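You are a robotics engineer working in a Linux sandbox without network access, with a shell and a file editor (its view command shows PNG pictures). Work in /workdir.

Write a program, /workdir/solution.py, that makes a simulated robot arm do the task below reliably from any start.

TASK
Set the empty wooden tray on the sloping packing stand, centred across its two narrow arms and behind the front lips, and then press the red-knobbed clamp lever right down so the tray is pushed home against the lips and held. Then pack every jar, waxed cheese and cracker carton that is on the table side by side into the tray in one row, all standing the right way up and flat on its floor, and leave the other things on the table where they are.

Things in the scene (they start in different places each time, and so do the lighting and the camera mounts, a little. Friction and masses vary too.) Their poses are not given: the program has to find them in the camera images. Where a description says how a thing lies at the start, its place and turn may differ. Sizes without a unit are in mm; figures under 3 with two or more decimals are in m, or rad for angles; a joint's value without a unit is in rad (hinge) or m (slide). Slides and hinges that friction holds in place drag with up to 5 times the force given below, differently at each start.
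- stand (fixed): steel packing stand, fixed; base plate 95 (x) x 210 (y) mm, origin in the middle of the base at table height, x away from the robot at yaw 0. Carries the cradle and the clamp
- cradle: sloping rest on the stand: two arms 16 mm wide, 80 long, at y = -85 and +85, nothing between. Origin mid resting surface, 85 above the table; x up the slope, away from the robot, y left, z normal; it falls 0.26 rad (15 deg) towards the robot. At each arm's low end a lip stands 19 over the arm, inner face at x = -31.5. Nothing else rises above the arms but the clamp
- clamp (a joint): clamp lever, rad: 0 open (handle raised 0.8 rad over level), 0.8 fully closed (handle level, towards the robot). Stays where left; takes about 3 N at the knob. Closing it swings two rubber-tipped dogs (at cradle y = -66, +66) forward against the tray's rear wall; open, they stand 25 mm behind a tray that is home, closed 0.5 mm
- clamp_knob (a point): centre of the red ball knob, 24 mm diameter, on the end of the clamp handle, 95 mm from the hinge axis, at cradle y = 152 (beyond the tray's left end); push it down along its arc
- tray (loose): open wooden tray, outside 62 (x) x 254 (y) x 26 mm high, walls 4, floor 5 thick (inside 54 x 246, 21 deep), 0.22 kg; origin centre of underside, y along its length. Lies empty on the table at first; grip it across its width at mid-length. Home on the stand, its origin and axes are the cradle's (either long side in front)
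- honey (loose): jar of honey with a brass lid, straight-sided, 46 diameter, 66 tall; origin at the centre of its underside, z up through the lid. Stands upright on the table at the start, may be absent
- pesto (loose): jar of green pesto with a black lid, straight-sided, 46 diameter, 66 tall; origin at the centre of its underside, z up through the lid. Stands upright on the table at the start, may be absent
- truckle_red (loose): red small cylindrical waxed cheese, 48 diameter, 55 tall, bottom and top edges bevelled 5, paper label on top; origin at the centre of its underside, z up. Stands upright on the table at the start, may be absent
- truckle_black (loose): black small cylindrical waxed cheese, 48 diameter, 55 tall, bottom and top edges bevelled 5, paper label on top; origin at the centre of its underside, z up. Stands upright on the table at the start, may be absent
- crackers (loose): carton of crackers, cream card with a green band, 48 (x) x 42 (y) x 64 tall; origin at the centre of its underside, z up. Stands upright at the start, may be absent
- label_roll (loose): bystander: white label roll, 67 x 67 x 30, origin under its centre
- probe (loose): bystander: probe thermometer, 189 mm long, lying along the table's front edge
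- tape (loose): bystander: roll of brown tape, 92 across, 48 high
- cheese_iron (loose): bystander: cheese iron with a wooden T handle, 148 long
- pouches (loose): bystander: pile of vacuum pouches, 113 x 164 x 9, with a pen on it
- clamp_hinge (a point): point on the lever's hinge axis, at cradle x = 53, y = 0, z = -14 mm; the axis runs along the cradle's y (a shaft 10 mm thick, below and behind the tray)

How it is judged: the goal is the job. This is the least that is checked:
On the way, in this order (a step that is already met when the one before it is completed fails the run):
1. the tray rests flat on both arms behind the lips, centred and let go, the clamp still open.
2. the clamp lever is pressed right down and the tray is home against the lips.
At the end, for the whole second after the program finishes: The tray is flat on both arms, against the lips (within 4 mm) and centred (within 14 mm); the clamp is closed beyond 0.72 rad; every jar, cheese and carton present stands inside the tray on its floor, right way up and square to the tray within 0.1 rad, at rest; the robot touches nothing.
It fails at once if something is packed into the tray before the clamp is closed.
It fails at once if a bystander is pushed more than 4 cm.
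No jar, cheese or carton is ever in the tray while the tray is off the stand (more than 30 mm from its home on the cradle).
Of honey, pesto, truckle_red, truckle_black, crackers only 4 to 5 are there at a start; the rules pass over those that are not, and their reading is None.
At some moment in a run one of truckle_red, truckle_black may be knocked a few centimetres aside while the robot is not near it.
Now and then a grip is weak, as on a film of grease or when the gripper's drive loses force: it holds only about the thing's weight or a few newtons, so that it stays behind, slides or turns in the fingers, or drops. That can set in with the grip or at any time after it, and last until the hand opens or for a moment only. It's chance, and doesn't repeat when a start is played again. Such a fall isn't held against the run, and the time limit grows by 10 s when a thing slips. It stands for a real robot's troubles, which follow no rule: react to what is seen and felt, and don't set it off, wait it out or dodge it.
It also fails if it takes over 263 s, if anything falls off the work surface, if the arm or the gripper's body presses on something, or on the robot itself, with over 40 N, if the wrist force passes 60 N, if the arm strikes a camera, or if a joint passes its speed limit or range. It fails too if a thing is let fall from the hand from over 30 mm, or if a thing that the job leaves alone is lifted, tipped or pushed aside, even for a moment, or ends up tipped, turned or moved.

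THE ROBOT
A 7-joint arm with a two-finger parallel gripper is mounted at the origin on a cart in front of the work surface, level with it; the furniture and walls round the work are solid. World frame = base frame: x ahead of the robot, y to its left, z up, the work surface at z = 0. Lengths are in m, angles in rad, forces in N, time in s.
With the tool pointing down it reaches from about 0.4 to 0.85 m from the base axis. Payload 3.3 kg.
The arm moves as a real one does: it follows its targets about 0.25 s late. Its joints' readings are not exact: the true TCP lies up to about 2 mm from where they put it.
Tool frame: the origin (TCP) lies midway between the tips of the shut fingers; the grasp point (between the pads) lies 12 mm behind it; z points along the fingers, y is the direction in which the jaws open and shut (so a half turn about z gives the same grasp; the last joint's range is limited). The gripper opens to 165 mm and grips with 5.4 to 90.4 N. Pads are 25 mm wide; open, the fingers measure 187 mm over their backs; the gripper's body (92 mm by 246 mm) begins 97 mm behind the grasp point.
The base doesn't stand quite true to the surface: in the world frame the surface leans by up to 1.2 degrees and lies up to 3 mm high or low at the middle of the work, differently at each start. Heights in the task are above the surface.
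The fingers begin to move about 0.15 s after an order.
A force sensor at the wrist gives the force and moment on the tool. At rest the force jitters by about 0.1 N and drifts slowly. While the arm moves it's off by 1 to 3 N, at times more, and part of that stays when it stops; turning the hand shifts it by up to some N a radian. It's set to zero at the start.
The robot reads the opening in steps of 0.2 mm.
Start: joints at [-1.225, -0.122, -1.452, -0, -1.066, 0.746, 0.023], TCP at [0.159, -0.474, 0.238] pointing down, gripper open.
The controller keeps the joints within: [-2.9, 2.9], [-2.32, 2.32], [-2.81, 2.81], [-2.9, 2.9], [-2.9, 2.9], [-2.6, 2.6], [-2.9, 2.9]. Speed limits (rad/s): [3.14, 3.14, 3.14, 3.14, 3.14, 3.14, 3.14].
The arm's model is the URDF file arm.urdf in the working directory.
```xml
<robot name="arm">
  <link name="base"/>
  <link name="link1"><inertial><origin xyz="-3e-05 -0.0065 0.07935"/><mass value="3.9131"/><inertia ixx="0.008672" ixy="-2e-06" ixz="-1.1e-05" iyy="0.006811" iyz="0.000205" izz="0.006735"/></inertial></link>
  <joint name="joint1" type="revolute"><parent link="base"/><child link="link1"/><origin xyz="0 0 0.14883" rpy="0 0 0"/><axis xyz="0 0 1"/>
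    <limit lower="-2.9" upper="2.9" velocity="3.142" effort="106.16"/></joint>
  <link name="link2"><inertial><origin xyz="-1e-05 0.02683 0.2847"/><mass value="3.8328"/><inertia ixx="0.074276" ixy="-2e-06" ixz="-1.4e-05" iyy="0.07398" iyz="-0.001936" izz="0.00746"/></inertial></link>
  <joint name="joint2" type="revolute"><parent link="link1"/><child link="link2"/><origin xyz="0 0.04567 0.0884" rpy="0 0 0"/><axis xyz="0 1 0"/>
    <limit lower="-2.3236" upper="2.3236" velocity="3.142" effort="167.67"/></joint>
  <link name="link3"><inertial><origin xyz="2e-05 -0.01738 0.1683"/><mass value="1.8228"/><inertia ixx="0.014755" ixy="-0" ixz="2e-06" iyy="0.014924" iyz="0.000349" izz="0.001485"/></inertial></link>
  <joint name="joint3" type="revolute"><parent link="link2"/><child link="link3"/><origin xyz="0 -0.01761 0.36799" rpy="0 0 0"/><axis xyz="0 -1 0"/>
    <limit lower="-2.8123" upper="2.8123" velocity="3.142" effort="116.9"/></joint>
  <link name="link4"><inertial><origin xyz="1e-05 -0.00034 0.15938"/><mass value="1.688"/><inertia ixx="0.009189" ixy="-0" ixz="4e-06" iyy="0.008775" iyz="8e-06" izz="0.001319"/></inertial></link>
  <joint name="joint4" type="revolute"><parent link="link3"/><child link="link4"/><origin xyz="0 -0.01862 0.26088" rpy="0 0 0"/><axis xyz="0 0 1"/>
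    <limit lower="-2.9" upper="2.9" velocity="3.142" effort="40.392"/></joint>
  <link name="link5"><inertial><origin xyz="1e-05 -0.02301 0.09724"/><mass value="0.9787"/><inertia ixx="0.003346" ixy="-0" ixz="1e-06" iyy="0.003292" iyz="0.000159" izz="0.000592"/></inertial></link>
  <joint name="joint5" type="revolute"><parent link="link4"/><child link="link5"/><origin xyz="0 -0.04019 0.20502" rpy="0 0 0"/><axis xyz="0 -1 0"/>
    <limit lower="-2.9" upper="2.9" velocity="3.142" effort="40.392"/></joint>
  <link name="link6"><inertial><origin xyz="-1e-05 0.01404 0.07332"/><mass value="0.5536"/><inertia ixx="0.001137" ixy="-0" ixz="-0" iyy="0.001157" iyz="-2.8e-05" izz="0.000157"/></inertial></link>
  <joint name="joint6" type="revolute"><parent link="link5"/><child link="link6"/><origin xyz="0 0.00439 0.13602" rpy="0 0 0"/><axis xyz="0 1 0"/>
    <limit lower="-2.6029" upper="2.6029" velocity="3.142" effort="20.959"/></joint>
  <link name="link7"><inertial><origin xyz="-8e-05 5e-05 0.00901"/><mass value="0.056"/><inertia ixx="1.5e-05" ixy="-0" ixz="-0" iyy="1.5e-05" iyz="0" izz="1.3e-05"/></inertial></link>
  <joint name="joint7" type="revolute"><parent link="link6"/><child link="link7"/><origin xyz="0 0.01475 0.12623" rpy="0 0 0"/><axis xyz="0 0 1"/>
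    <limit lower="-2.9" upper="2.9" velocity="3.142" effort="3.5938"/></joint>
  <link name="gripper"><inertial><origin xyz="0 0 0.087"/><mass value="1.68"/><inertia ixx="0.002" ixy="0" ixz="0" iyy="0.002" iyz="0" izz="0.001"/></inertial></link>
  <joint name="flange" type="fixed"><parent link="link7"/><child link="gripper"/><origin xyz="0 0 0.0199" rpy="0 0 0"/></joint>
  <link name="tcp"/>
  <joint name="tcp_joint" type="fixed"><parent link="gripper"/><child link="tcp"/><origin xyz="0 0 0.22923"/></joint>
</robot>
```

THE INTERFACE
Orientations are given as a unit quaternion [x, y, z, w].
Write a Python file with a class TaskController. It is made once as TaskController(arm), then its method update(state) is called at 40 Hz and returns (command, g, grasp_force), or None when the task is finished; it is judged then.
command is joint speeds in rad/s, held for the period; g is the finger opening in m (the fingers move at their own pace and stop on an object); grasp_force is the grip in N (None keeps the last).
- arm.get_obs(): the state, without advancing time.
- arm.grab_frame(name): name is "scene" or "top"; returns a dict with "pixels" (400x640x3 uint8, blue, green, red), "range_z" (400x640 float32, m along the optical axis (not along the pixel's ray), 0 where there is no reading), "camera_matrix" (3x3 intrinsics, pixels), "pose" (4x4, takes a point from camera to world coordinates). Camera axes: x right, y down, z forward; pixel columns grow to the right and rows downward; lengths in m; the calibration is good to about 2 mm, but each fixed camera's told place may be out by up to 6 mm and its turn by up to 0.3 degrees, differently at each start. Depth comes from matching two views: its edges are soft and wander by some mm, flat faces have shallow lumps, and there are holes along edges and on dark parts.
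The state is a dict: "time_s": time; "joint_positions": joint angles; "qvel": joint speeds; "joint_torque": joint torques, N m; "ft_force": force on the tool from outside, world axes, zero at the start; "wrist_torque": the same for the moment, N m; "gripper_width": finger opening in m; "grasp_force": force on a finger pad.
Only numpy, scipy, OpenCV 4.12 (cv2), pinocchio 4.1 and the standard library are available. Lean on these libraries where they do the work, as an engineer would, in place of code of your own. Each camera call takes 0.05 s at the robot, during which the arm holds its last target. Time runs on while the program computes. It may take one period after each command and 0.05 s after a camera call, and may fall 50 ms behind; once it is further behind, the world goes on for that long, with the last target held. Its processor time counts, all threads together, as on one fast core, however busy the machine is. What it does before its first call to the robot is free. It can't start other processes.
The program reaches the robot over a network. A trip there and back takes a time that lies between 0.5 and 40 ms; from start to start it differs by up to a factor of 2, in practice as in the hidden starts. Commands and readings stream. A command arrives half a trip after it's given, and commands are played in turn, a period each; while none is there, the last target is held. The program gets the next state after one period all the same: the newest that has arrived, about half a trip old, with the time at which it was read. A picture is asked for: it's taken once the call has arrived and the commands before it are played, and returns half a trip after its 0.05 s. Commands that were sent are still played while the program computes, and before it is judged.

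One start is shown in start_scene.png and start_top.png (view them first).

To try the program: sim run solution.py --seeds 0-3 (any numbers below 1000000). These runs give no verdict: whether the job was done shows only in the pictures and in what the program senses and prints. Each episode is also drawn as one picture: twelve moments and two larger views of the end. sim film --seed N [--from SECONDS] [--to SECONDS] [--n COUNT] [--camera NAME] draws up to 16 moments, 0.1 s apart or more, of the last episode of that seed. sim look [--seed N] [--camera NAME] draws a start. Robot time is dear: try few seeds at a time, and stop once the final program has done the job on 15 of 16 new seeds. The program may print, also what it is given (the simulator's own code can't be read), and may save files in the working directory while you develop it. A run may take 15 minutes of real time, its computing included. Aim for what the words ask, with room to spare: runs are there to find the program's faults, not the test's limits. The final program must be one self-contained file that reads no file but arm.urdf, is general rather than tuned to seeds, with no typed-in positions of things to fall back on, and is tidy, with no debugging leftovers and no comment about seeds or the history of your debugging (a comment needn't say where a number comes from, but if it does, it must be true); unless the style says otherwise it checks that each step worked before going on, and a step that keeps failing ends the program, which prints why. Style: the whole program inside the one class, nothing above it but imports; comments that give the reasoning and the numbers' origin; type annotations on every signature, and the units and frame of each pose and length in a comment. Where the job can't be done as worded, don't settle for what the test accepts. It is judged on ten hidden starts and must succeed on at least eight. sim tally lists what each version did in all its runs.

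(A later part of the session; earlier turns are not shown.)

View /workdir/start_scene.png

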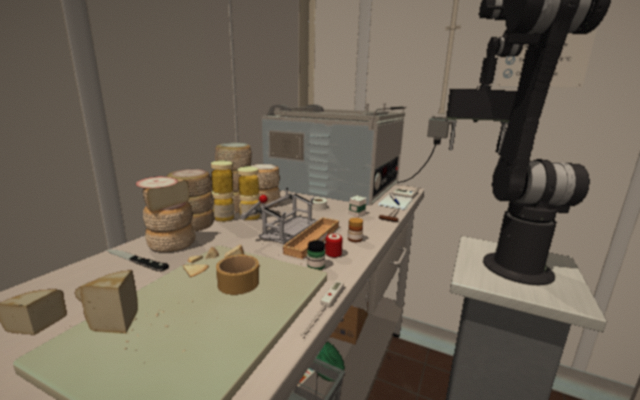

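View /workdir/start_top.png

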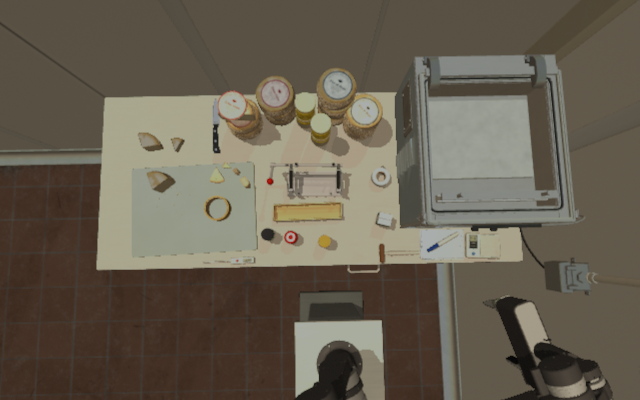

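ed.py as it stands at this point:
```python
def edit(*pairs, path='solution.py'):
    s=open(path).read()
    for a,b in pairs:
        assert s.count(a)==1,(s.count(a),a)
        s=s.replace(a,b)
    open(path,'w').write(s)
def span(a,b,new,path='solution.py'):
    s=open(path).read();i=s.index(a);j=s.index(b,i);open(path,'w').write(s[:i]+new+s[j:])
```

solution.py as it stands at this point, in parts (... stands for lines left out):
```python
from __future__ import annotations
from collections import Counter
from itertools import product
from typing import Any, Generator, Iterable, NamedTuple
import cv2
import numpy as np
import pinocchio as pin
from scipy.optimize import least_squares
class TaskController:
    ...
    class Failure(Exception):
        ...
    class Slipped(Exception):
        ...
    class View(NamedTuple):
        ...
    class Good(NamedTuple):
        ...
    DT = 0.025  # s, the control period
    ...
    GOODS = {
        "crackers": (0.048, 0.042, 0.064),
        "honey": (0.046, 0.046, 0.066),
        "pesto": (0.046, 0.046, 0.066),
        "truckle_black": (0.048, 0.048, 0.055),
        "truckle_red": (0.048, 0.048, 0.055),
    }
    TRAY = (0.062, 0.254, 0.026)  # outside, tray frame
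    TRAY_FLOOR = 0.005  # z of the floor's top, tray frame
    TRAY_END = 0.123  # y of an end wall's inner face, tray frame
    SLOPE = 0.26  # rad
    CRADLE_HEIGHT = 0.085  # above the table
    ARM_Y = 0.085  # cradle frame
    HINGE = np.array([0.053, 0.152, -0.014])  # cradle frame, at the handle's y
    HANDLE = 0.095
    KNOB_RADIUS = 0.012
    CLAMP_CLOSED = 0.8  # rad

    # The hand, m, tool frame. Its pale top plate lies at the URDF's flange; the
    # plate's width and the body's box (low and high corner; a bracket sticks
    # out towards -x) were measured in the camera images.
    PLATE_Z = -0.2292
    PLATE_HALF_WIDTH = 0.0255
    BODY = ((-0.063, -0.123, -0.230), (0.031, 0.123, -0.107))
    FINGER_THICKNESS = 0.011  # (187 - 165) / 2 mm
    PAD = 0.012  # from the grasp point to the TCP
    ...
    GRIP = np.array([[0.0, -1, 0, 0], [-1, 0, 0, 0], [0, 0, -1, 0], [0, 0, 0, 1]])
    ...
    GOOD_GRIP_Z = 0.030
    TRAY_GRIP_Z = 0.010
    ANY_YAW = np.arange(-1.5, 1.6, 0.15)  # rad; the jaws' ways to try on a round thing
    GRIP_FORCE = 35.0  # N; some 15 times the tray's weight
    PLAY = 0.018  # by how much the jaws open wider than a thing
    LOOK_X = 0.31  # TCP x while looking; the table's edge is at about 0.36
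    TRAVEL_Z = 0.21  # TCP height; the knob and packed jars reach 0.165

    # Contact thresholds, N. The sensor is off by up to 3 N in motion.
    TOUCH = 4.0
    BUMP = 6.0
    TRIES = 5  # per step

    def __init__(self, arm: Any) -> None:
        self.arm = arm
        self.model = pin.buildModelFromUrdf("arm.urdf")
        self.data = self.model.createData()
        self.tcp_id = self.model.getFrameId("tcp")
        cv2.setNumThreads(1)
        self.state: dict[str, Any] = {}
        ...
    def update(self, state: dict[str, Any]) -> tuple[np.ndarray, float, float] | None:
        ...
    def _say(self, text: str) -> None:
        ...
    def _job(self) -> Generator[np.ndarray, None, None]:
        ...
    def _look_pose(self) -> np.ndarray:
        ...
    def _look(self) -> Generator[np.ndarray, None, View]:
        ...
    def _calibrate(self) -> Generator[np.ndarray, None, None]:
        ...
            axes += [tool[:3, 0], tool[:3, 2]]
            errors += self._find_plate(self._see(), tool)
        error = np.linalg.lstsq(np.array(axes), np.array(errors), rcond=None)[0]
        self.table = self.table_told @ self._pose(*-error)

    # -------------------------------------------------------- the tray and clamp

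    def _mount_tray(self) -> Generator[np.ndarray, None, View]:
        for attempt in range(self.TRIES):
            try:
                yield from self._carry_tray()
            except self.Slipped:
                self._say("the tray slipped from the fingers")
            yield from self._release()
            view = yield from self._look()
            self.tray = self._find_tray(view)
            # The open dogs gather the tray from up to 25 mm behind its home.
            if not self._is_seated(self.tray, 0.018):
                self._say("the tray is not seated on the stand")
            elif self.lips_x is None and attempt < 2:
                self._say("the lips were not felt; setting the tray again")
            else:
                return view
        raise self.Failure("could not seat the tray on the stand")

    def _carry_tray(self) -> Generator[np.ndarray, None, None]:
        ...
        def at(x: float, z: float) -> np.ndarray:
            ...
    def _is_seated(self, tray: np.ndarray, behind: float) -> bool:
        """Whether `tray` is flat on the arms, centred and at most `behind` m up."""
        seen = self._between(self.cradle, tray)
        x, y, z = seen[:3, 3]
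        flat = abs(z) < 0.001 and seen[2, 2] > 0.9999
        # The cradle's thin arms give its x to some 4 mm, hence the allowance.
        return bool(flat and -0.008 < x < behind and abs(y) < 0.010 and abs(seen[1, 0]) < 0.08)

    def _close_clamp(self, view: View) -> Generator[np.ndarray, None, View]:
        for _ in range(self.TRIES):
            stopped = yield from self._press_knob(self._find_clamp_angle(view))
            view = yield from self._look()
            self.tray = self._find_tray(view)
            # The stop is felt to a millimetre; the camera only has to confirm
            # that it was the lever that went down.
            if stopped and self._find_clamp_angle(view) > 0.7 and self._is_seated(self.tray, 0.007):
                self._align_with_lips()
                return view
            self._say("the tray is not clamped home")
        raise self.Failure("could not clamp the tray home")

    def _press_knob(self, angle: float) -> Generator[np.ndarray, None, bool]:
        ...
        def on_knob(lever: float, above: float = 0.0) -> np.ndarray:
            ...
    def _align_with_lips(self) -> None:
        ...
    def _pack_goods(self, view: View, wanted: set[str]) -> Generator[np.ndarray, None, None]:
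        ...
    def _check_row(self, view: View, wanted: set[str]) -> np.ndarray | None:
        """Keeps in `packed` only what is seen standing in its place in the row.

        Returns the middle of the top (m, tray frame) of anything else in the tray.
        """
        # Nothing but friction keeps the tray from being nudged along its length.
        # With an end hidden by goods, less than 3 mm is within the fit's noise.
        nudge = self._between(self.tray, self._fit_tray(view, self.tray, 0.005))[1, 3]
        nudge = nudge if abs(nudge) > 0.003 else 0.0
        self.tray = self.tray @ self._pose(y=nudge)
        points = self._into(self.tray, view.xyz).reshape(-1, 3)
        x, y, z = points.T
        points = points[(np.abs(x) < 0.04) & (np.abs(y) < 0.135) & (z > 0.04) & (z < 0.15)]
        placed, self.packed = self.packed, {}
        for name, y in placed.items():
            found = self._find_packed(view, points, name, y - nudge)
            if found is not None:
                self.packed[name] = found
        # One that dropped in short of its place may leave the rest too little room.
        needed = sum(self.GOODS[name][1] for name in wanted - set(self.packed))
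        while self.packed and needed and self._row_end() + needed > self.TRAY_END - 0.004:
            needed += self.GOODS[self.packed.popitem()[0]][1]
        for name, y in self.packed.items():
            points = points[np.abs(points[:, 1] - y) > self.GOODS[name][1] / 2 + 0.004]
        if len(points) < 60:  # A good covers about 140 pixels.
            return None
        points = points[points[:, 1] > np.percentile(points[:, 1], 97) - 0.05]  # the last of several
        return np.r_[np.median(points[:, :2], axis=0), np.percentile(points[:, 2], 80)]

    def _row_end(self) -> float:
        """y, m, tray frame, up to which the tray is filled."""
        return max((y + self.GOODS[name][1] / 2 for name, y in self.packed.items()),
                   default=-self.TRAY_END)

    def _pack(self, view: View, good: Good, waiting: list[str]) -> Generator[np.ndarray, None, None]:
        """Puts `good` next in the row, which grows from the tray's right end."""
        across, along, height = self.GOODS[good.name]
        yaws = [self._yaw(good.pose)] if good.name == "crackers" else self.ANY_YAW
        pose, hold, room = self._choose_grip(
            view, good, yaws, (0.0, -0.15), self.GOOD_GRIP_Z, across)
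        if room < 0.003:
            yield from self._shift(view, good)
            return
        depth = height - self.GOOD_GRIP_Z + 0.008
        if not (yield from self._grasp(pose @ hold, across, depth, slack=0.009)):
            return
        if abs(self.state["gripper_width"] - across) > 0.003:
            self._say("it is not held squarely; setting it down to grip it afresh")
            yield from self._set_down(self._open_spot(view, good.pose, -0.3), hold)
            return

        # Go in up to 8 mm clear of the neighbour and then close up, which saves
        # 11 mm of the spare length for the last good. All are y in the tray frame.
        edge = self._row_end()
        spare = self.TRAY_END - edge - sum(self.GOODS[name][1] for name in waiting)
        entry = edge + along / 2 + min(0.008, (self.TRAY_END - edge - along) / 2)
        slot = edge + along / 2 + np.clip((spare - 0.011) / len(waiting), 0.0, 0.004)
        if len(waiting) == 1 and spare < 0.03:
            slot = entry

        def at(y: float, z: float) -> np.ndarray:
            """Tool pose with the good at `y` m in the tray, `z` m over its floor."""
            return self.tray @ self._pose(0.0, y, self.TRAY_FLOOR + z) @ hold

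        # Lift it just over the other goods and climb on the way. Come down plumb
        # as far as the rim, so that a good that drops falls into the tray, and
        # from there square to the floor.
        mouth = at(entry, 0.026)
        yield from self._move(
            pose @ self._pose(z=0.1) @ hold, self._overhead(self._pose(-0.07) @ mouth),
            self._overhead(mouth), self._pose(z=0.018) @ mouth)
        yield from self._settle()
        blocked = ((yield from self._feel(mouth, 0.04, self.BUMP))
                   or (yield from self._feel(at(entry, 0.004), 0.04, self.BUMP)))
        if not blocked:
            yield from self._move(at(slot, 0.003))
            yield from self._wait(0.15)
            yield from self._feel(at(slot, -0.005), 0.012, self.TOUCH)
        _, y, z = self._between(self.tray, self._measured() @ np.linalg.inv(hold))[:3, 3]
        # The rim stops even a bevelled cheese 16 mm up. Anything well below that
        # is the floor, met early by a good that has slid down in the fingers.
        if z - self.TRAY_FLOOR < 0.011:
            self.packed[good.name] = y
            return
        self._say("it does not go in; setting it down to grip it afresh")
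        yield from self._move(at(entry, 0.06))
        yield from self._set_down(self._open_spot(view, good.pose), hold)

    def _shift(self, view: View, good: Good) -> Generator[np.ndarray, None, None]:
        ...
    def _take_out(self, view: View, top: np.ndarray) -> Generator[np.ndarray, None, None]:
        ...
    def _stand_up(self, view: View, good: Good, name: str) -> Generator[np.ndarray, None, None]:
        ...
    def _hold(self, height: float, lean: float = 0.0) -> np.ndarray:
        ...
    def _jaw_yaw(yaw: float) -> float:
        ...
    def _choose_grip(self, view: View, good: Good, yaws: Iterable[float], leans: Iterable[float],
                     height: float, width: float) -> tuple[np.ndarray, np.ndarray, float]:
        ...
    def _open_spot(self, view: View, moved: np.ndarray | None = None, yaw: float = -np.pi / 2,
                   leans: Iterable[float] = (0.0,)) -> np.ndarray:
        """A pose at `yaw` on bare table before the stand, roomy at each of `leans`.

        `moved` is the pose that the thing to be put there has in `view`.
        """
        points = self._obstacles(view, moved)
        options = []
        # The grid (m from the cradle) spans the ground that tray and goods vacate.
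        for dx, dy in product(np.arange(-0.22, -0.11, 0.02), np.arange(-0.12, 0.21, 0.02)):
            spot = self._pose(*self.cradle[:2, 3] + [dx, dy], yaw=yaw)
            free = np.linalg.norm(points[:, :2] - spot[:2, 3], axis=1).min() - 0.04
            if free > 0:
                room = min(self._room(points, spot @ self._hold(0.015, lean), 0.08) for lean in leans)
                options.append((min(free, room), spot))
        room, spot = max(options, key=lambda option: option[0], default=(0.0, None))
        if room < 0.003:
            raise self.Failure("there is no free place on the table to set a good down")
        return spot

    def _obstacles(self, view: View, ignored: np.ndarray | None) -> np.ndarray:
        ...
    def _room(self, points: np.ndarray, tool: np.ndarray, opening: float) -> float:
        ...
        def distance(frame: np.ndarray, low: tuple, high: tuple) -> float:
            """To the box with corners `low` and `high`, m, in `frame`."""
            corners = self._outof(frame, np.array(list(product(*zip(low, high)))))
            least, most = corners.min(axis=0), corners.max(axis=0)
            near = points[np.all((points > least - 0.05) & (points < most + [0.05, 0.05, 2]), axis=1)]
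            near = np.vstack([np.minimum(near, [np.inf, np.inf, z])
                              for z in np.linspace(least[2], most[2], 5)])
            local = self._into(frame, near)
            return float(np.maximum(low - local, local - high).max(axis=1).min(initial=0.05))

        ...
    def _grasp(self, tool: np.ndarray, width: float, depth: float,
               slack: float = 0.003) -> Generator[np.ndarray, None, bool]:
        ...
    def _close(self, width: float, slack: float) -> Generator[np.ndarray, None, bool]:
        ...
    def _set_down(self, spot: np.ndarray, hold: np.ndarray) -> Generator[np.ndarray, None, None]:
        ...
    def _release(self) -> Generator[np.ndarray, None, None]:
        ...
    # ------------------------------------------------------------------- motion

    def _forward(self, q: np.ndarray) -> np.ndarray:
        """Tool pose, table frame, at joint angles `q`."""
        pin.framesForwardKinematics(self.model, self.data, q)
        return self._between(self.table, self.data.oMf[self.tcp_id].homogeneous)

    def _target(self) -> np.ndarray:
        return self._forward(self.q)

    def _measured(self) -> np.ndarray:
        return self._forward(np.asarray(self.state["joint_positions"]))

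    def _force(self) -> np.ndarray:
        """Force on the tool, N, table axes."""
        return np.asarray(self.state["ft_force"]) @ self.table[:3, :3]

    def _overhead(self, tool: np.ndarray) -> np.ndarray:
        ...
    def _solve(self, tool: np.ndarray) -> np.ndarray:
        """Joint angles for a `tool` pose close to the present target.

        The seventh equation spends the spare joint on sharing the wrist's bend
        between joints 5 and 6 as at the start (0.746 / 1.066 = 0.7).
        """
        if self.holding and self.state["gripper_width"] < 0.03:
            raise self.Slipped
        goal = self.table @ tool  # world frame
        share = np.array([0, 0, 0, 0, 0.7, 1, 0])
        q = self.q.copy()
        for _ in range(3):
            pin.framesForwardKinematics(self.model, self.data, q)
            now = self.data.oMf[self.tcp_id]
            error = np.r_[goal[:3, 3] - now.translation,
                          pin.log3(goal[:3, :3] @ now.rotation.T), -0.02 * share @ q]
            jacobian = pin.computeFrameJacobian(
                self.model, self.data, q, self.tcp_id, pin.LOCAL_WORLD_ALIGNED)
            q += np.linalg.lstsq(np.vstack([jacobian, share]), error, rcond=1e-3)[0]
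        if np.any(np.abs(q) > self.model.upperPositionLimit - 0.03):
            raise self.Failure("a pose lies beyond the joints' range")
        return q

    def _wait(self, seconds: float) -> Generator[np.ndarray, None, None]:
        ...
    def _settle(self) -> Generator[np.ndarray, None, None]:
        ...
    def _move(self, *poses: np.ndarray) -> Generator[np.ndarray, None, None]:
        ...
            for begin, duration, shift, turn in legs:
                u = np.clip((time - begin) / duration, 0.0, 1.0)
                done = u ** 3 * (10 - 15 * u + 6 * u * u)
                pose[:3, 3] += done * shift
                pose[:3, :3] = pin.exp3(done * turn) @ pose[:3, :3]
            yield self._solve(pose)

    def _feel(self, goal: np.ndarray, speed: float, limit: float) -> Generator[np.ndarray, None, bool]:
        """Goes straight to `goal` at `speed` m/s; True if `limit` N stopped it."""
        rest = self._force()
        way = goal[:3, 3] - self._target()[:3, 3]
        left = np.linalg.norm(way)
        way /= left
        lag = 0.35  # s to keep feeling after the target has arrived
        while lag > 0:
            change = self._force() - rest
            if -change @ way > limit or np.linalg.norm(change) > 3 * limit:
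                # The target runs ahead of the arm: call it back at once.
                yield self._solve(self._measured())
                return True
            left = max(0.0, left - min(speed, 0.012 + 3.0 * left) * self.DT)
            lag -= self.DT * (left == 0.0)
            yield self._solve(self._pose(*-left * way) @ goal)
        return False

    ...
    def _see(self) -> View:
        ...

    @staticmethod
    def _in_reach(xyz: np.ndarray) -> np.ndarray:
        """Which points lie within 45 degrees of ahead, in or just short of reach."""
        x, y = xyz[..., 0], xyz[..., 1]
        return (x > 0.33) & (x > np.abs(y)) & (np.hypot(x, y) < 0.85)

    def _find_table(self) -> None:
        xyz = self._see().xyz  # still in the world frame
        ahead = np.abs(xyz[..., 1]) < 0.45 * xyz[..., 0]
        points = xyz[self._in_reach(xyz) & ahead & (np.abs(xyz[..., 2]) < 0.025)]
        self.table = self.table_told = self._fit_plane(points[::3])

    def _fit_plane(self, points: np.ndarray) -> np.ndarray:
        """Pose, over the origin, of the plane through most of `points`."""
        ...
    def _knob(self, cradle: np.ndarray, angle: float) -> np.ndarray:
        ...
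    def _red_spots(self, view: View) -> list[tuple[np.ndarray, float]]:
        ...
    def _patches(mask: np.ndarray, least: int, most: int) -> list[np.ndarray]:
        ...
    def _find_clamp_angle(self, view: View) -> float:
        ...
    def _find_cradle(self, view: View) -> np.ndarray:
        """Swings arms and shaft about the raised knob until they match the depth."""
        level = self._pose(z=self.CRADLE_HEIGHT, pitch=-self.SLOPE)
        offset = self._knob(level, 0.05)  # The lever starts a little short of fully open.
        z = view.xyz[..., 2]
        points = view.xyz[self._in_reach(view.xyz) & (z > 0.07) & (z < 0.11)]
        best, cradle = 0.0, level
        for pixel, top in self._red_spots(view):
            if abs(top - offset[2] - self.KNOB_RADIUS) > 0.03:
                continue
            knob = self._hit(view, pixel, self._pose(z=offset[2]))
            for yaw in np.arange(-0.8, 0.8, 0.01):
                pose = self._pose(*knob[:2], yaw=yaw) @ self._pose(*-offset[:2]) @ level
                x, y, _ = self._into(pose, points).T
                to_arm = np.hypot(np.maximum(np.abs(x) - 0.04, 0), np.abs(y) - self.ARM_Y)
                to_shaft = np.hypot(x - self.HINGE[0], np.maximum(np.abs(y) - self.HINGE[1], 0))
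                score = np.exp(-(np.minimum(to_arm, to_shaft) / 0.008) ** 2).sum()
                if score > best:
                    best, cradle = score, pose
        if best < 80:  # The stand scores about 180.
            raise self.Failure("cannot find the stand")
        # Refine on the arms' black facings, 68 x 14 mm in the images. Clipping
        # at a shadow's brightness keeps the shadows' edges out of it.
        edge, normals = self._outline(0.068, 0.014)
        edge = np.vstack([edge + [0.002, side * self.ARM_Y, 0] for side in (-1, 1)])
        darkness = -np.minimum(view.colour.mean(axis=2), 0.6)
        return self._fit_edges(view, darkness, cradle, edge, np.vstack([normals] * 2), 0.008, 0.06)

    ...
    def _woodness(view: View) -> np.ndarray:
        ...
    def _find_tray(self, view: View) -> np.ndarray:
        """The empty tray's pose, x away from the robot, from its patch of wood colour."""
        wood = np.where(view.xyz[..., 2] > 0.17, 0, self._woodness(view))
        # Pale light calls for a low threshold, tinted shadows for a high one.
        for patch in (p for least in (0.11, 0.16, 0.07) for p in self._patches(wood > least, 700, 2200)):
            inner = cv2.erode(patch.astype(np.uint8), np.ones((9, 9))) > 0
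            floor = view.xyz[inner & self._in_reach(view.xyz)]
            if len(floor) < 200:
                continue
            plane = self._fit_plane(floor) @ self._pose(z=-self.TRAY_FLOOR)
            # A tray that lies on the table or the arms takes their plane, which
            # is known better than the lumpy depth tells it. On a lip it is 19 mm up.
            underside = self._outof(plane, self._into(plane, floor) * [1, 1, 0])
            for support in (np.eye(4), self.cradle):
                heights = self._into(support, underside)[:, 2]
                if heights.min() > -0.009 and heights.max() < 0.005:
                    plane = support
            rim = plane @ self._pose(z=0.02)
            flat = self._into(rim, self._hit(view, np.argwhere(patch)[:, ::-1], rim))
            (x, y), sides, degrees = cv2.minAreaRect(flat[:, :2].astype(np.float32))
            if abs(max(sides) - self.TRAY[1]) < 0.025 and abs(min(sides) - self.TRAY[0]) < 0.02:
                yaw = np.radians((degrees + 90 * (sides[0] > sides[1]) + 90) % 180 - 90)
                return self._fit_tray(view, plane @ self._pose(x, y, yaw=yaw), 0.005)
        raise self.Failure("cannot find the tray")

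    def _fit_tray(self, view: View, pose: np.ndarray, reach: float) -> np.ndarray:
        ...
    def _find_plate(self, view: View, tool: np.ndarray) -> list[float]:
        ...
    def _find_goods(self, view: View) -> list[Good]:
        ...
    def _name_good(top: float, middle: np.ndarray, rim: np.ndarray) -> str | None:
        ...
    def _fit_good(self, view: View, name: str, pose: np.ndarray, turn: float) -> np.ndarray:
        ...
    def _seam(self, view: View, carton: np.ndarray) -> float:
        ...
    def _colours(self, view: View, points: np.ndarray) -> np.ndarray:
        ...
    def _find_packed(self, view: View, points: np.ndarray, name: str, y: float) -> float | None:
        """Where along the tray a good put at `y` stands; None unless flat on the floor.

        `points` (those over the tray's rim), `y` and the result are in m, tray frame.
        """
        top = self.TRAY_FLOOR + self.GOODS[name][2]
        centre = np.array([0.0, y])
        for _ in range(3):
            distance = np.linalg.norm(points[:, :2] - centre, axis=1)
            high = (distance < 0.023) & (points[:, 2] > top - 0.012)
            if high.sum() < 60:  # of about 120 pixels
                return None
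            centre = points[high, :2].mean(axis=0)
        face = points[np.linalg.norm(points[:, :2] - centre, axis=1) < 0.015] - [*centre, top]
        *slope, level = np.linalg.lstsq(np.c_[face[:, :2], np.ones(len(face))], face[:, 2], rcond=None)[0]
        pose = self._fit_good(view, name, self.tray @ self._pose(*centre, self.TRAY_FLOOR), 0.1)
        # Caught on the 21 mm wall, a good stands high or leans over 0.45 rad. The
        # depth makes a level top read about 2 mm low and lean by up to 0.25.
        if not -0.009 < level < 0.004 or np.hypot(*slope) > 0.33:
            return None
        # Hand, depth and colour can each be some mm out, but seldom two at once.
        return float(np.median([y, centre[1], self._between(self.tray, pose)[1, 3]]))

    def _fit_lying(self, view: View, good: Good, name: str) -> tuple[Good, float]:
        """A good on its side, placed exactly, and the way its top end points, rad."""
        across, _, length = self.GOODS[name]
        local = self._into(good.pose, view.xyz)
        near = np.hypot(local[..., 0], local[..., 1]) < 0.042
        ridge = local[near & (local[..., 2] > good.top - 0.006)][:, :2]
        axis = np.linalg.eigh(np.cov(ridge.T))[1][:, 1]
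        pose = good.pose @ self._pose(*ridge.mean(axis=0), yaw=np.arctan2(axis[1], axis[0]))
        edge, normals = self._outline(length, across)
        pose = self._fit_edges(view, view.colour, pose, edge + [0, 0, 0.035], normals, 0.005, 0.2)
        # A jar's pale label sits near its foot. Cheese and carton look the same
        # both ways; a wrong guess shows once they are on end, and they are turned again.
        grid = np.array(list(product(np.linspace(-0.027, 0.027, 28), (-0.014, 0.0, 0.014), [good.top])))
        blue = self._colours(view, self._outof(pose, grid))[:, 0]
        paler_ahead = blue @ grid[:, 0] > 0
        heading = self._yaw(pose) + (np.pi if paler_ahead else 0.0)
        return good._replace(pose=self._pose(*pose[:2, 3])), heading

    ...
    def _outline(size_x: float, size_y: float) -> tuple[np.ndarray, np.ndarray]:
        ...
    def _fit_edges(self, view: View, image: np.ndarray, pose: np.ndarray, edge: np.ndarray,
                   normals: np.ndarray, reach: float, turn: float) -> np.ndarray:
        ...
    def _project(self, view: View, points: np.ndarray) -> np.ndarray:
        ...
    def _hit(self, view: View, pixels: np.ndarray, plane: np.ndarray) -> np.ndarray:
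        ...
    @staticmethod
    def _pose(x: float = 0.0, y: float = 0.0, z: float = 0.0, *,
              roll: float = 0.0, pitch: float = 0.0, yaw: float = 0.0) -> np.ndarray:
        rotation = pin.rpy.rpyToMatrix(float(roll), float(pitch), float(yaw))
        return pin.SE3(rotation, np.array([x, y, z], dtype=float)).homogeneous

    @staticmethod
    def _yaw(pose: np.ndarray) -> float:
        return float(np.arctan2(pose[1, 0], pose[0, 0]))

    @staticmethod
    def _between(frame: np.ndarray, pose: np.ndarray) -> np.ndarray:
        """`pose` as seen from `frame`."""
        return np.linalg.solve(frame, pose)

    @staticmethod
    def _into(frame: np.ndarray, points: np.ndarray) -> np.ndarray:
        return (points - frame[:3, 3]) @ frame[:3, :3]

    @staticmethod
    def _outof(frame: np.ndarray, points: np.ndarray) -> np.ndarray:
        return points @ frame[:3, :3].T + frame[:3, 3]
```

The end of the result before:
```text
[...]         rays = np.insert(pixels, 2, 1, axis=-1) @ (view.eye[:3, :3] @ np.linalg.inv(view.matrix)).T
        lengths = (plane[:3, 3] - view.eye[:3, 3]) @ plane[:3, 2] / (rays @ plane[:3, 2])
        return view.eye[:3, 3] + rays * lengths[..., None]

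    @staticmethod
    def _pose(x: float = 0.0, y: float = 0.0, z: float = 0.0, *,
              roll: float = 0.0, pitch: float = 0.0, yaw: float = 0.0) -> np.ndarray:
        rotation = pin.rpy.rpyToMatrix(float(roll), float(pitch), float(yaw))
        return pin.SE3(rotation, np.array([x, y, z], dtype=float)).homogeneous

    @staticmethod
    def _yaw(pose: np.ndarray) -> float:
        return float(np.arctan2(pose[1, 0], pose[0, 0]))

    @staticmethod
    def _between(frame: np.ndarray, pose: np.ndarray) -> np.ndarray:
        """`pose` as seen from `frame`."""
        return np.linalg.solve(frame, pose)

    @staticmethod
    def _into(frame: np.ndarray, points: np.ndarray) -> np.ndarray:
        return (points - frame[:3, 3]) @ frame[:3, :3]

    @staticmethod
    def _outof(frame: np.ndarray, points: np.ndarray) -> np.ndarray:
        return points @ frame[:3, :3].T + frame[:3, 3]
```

```bash
cd /workdir; python3 - <<'E'
from ed import *
edit(("        points = points[points[:, 1] > np.percentile(points[:, 1], 97) - 0.05]  # the last of several\n","        # Of several, take the one nearest the free end.\n        points = points[points[:, 1] > np.percentile(points[:, 1], 97) - 0.05]\n"),
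("def _pack(self, view: View, good: Good, waiting","def _pack(self, view: View, good: Good,\n              waiting"),
("self._hold(0.015, lean), 0.08) for lean in leans)","self._hold(0.015, lean), 0.08)\n                           for lean in leans)"),
("""            near = points[np.all((points > least - 0.05) & (points < most + [0.05, 0.05, 2]), axis=1)]
            near = np.vstack([np.minimum(near, [np.inf, np.inf, z])
                              for z in np.linspace(least[2], most[2], 5)])
            local = self._into(frame, near)
""","""            near = np.all((points > least - 0.05) & (points < most + [0.05, 0.05, np.inf]), axis=1)
            columns = np.vstack([np.minimum(points[near], [np.inf, np.inf, z])
                                 for z in np.linspace(least[2], most[2], 5)])
            local = self._into(frame, columns)
"""),
("speed: float, limit: float)","speed: float,\n              limit: float)"),
("""        for patch in (p for least in (0.11, 0.16, 0.07) for p in self._patches(wood > least, 700, 2200)):
""","""        # The tray covers about 1200 pixels.
        for patch in (patch for least in (0.11, 0.16, 0.07)
                      for patch in self._patches(wood > least, 700, 2200)):
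"""),
("        *slope, level = np.linalg.lstsq(np.c_[face[:, :2], np.ones(len(face))], face[:, 2], rcond=None)[0]\n","        design = np.c_[face[:, :2], np.ones(len(face))]\n        *slope, level = np.linalg.lstsq(design, face[:, 2], rcond=None)[0]\n"),
("        grid = np.array(list(product(np.linspace(-0.027, 0.027, 28), (-0.014, 0.0, 0.014), [good.top])))\n","        grid = np.array([(x, y, good.top)\n                         for x in np.linspace(-0.027, 0.027, 28) for y in (-0.014, 0.0, 0.014)])\n"),
("# The lever starts a little short of fully open.","# In the images it starts just short of fully open."),
('< 0.03:\n            raise self.Slipped','< 0.03:  # Nothing is under 42 mm wide.\n            raise self.Slipped'),
("    BUMP = 6.0\n    TRIES = 5  # per step\n","    BUMP = 6.0\n\n    TRIES = 5  # per step; a try takes about 15 s and the whole job about 105 of 263\n"),
("    HANDLE = 0.095\n","    HANDLE = 0.095  # from the hinge to the knob's centre\n"),
("    def _mount_tray(self) -> Generator[np.ndarray, None, View]:\n",'    def _mount_tray(self) -> Generator[np.ndarray, None, View]:\n        """Gets the tray onto the stand; returns the view that shows it there."""\n'),
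("    def _close_clamp(self, view: View) -> Generator[np.ndarray, None, View]:\n",'    def _close_clamp(self, view: View) -> Generator[np.ndarray, None, View]:\n        """Clamps the tray home; returns the view that shows it so."""\n'),
("    def _target(self) -> np.ndarray:\n",'    def _target(self) -> np.ndarray:\n        """Commanded tool pose, table frame."""\n'),
("    def _measured(self) -> np.ndarray:\n",'    def _measured(self) -> np.ndarray:\n        """Tool pose by the joints\' readings, table frame."""\n'),
("    def _find_table(self) -> None:\n",'    def _find_table(self) -> None:\n        """Sets up the table frame from the surface straight ahead of the robot."""\n'),
("yaw: float = 0.0) -> np.ndarray:\n        rotation",'yaw: float = 0.0) -> np.ndarray:\n        """A pose from m and rad."""\n        rotation'),
("    def _yaw(pose: np.ndarray) -> float:\n",'    def _yaw(pose: np.ndarray) -> float:\n        """Heading of the pose\'s x axis, rad."""\n'),
("    def _into(frame: np.ndarray, points: np.ndarray) -> np.ndarray:\n",'    def _into(frame: np.ndarray, points: np.ndarray) -> np.ndarray:\n        """`points` as seen from `frame`."""\n'),
("    def _outof(frame: np.ndarray, points: np.ndarray) -> np.ndarray:\n",'    def _outof(frame: np.ndarray, points: np.ndarray) -> np.ndarray:\n        """`points` given in `frame`, as seen from the frame that it is given in."""\n'))
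E
awk 'length>100' solution.py; grep -c _dbg solution.py; python3 -c "import solution"; time sim run solution.py --seeds 100-107
```

```text
0
seed 100: ran (85.89 s, 1.82 s of it while the program computed)
  peaks (forces smoothed over 0.04 s; joint_speed as a share of its limit): {'wrist_N': 22.56, 'joint_speed': 0.58}
  printed:
    [ 28.0 s] pack the crackers
    [ 42.0 s] pack the pesto
    [ 56.3 s] pack the truckle_black
    [ 70.0 s] pack the truckle_red
    [ 84.1 s] done: packed crackers, pesto, truckle_black, truckle_red
seed 101: ran (86.87 s, 1.6 s of it while the program computed)
  peaks (forces smoothed over 0.04 s; joint_speed as a share of its limit): {'wrist_N': 23.47, 'joint_speed': 0.63}
  printed:
    [ 27.9 s] pack the crackers
    [ 42.3 s] pack the pesto
    [ 56.7 s] pack the truckle_black
    [ 70.9 s] pack the truckle_red
    [ 85.2 s] done: packed crackers, pesto, truckle_black, truckle_red
seed 102: ran (101.58 s, 1.82 s of it while the program computed)
  peaks (forces smoothed over 0.04 s; joint_speed as a share of its limit): {'wrist_N': 23.64, 'joint_speed': 0.6}
  printed:
    [ 28.0 s] pack the crackers
    [ 42.3 s] pack the honey
    [ 56.8 s] pack the pesto
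    [ 71.4 s] pack the truckle_black
    [ 85.7 s] pack the truckle_red
    [ 99.9 s] done: packed crackers, honey, pesto, truckle_black, truckle_red
seed 103: ran (125.22 s, 2.91 s of it while the program computed)
  peaks (forces smoothed over 0.04 s; joint_speed as a share of its limit): {'wrist_N': 23.18, 'joint_speed': 0.57}
  printed:
    [ 28.3 s] pack the crackers
    [ 41.6 s] pack the crackers
    [ 56.4 s] pack the honey
    [ 70.9 s] pack the pesto
    [ 85.7 s] pack the truckle_black
    [100.5 s] pack the truckle_red
    [105.8 s] poor grip: 47 mm wide, 5 N
    [108.6 s] pack the truckle_red
    [123.5 s] done: packed crackers, honey, pesto, truckle_black, truckle_red
seed 104: ran (101.62 s, 1.92 s of it while the program computed)
  peaks (forces smoothed over 0.04 s; joint_speed as a share of its limit): {'wrist_N': 22.89, 'joint_speed': 0.58}
  printed:
    [ 28.1 s] pack the crackers
    [ 43.1 s] pack the honey
    [ 57.3 s] pack the pesto
    [ 71.6 s] pack the truckle_black
    [ 85.9 s] pack the truckle_red
    [100.0 s] done: packed crackers, honey, pesto, truckle_black, truckle_red
seed 105: ran (96.62 s, 1.47 s of it while the program computed)
  peaks (forces smoothed over 0.04 s; joint_speed as a share of its limit): {'wrist_N': 23.86, 'joint_speed': 0.58}
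  printed:
    [ 10.4 s] the tray slipped from the fingers
    [ 13.1 s] the tray is not seated on the stand
    [ 36.3 s] pack the crackers
    [ 51.2 s] pack the pesto
    [ 66.3 s] pack the truckle_black
    [ 80.6 s] pack the truckle_red
    [ 95.0 s] done: packed crackers, pesto, truckle_black, truckle_red
seed 106: ran (87.42 s, 1.49 s of it while the program computed)
  peaks (forces smoothed over 0.04 s; joint_speed as a share of its limit): {'wrist_N': 23.76, 'joint_speed': 0.62}
  printed:
    [ 27.9 s] pack the crackers
    [ 42.2 s] pack the honey
    [ 57.2 s] pack the pesto
    [ 71.7 s] pack the truckle_red
    [ 85.8 s] done: packed crackers, honey, pesto, truckle_red
seed 107: ran (110.79 s, 1.91 s of it while the program computed)
  peaks (forces smoothed over 0.04 s; joint_speed as a share of its limit): {'wrist_N': 23.09, 'joint_speed': 0.62}
  printed:
    [ 27.5 s] pack the crackers
    [ 42.5 s] pack the honey
    [ 57.5 s] pack the pesto
    [ 72.0 s] pack the truckle_black
    [ 77.4 s] poor grip: 48 mm wide, 13 N
    [ 80.2 s] pack the truckle_black
    [ 94.8 s] pack the truckle_red
    [109.2 s] done: packed crackers, honey, pesto, truckle_black, truckle_red
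seed 100 drawn, picture: /workdir/pics/film_39_100.png
seed 101 drawn, picture: /workdir/pics/film_39_101.png
seed 102 drawn, picture: /workdir/pics/film_39_102.png
seed 103 drawn, picture: /workdir/pics/film_39_103.png
seed 104 drawn, picture: /workdir/pics/film_39_104.png
seed 105 drawn, picture: /workdir/pics/film_39_105.png
seed 106 drawn, picture: /workdir/pics/film_39_106.png
seed 107 drawn, picture: /workdir/pics/film_39_107.png
8 run

real	14m27.322s
user	0m0.050s
sys	0m0.023s
```

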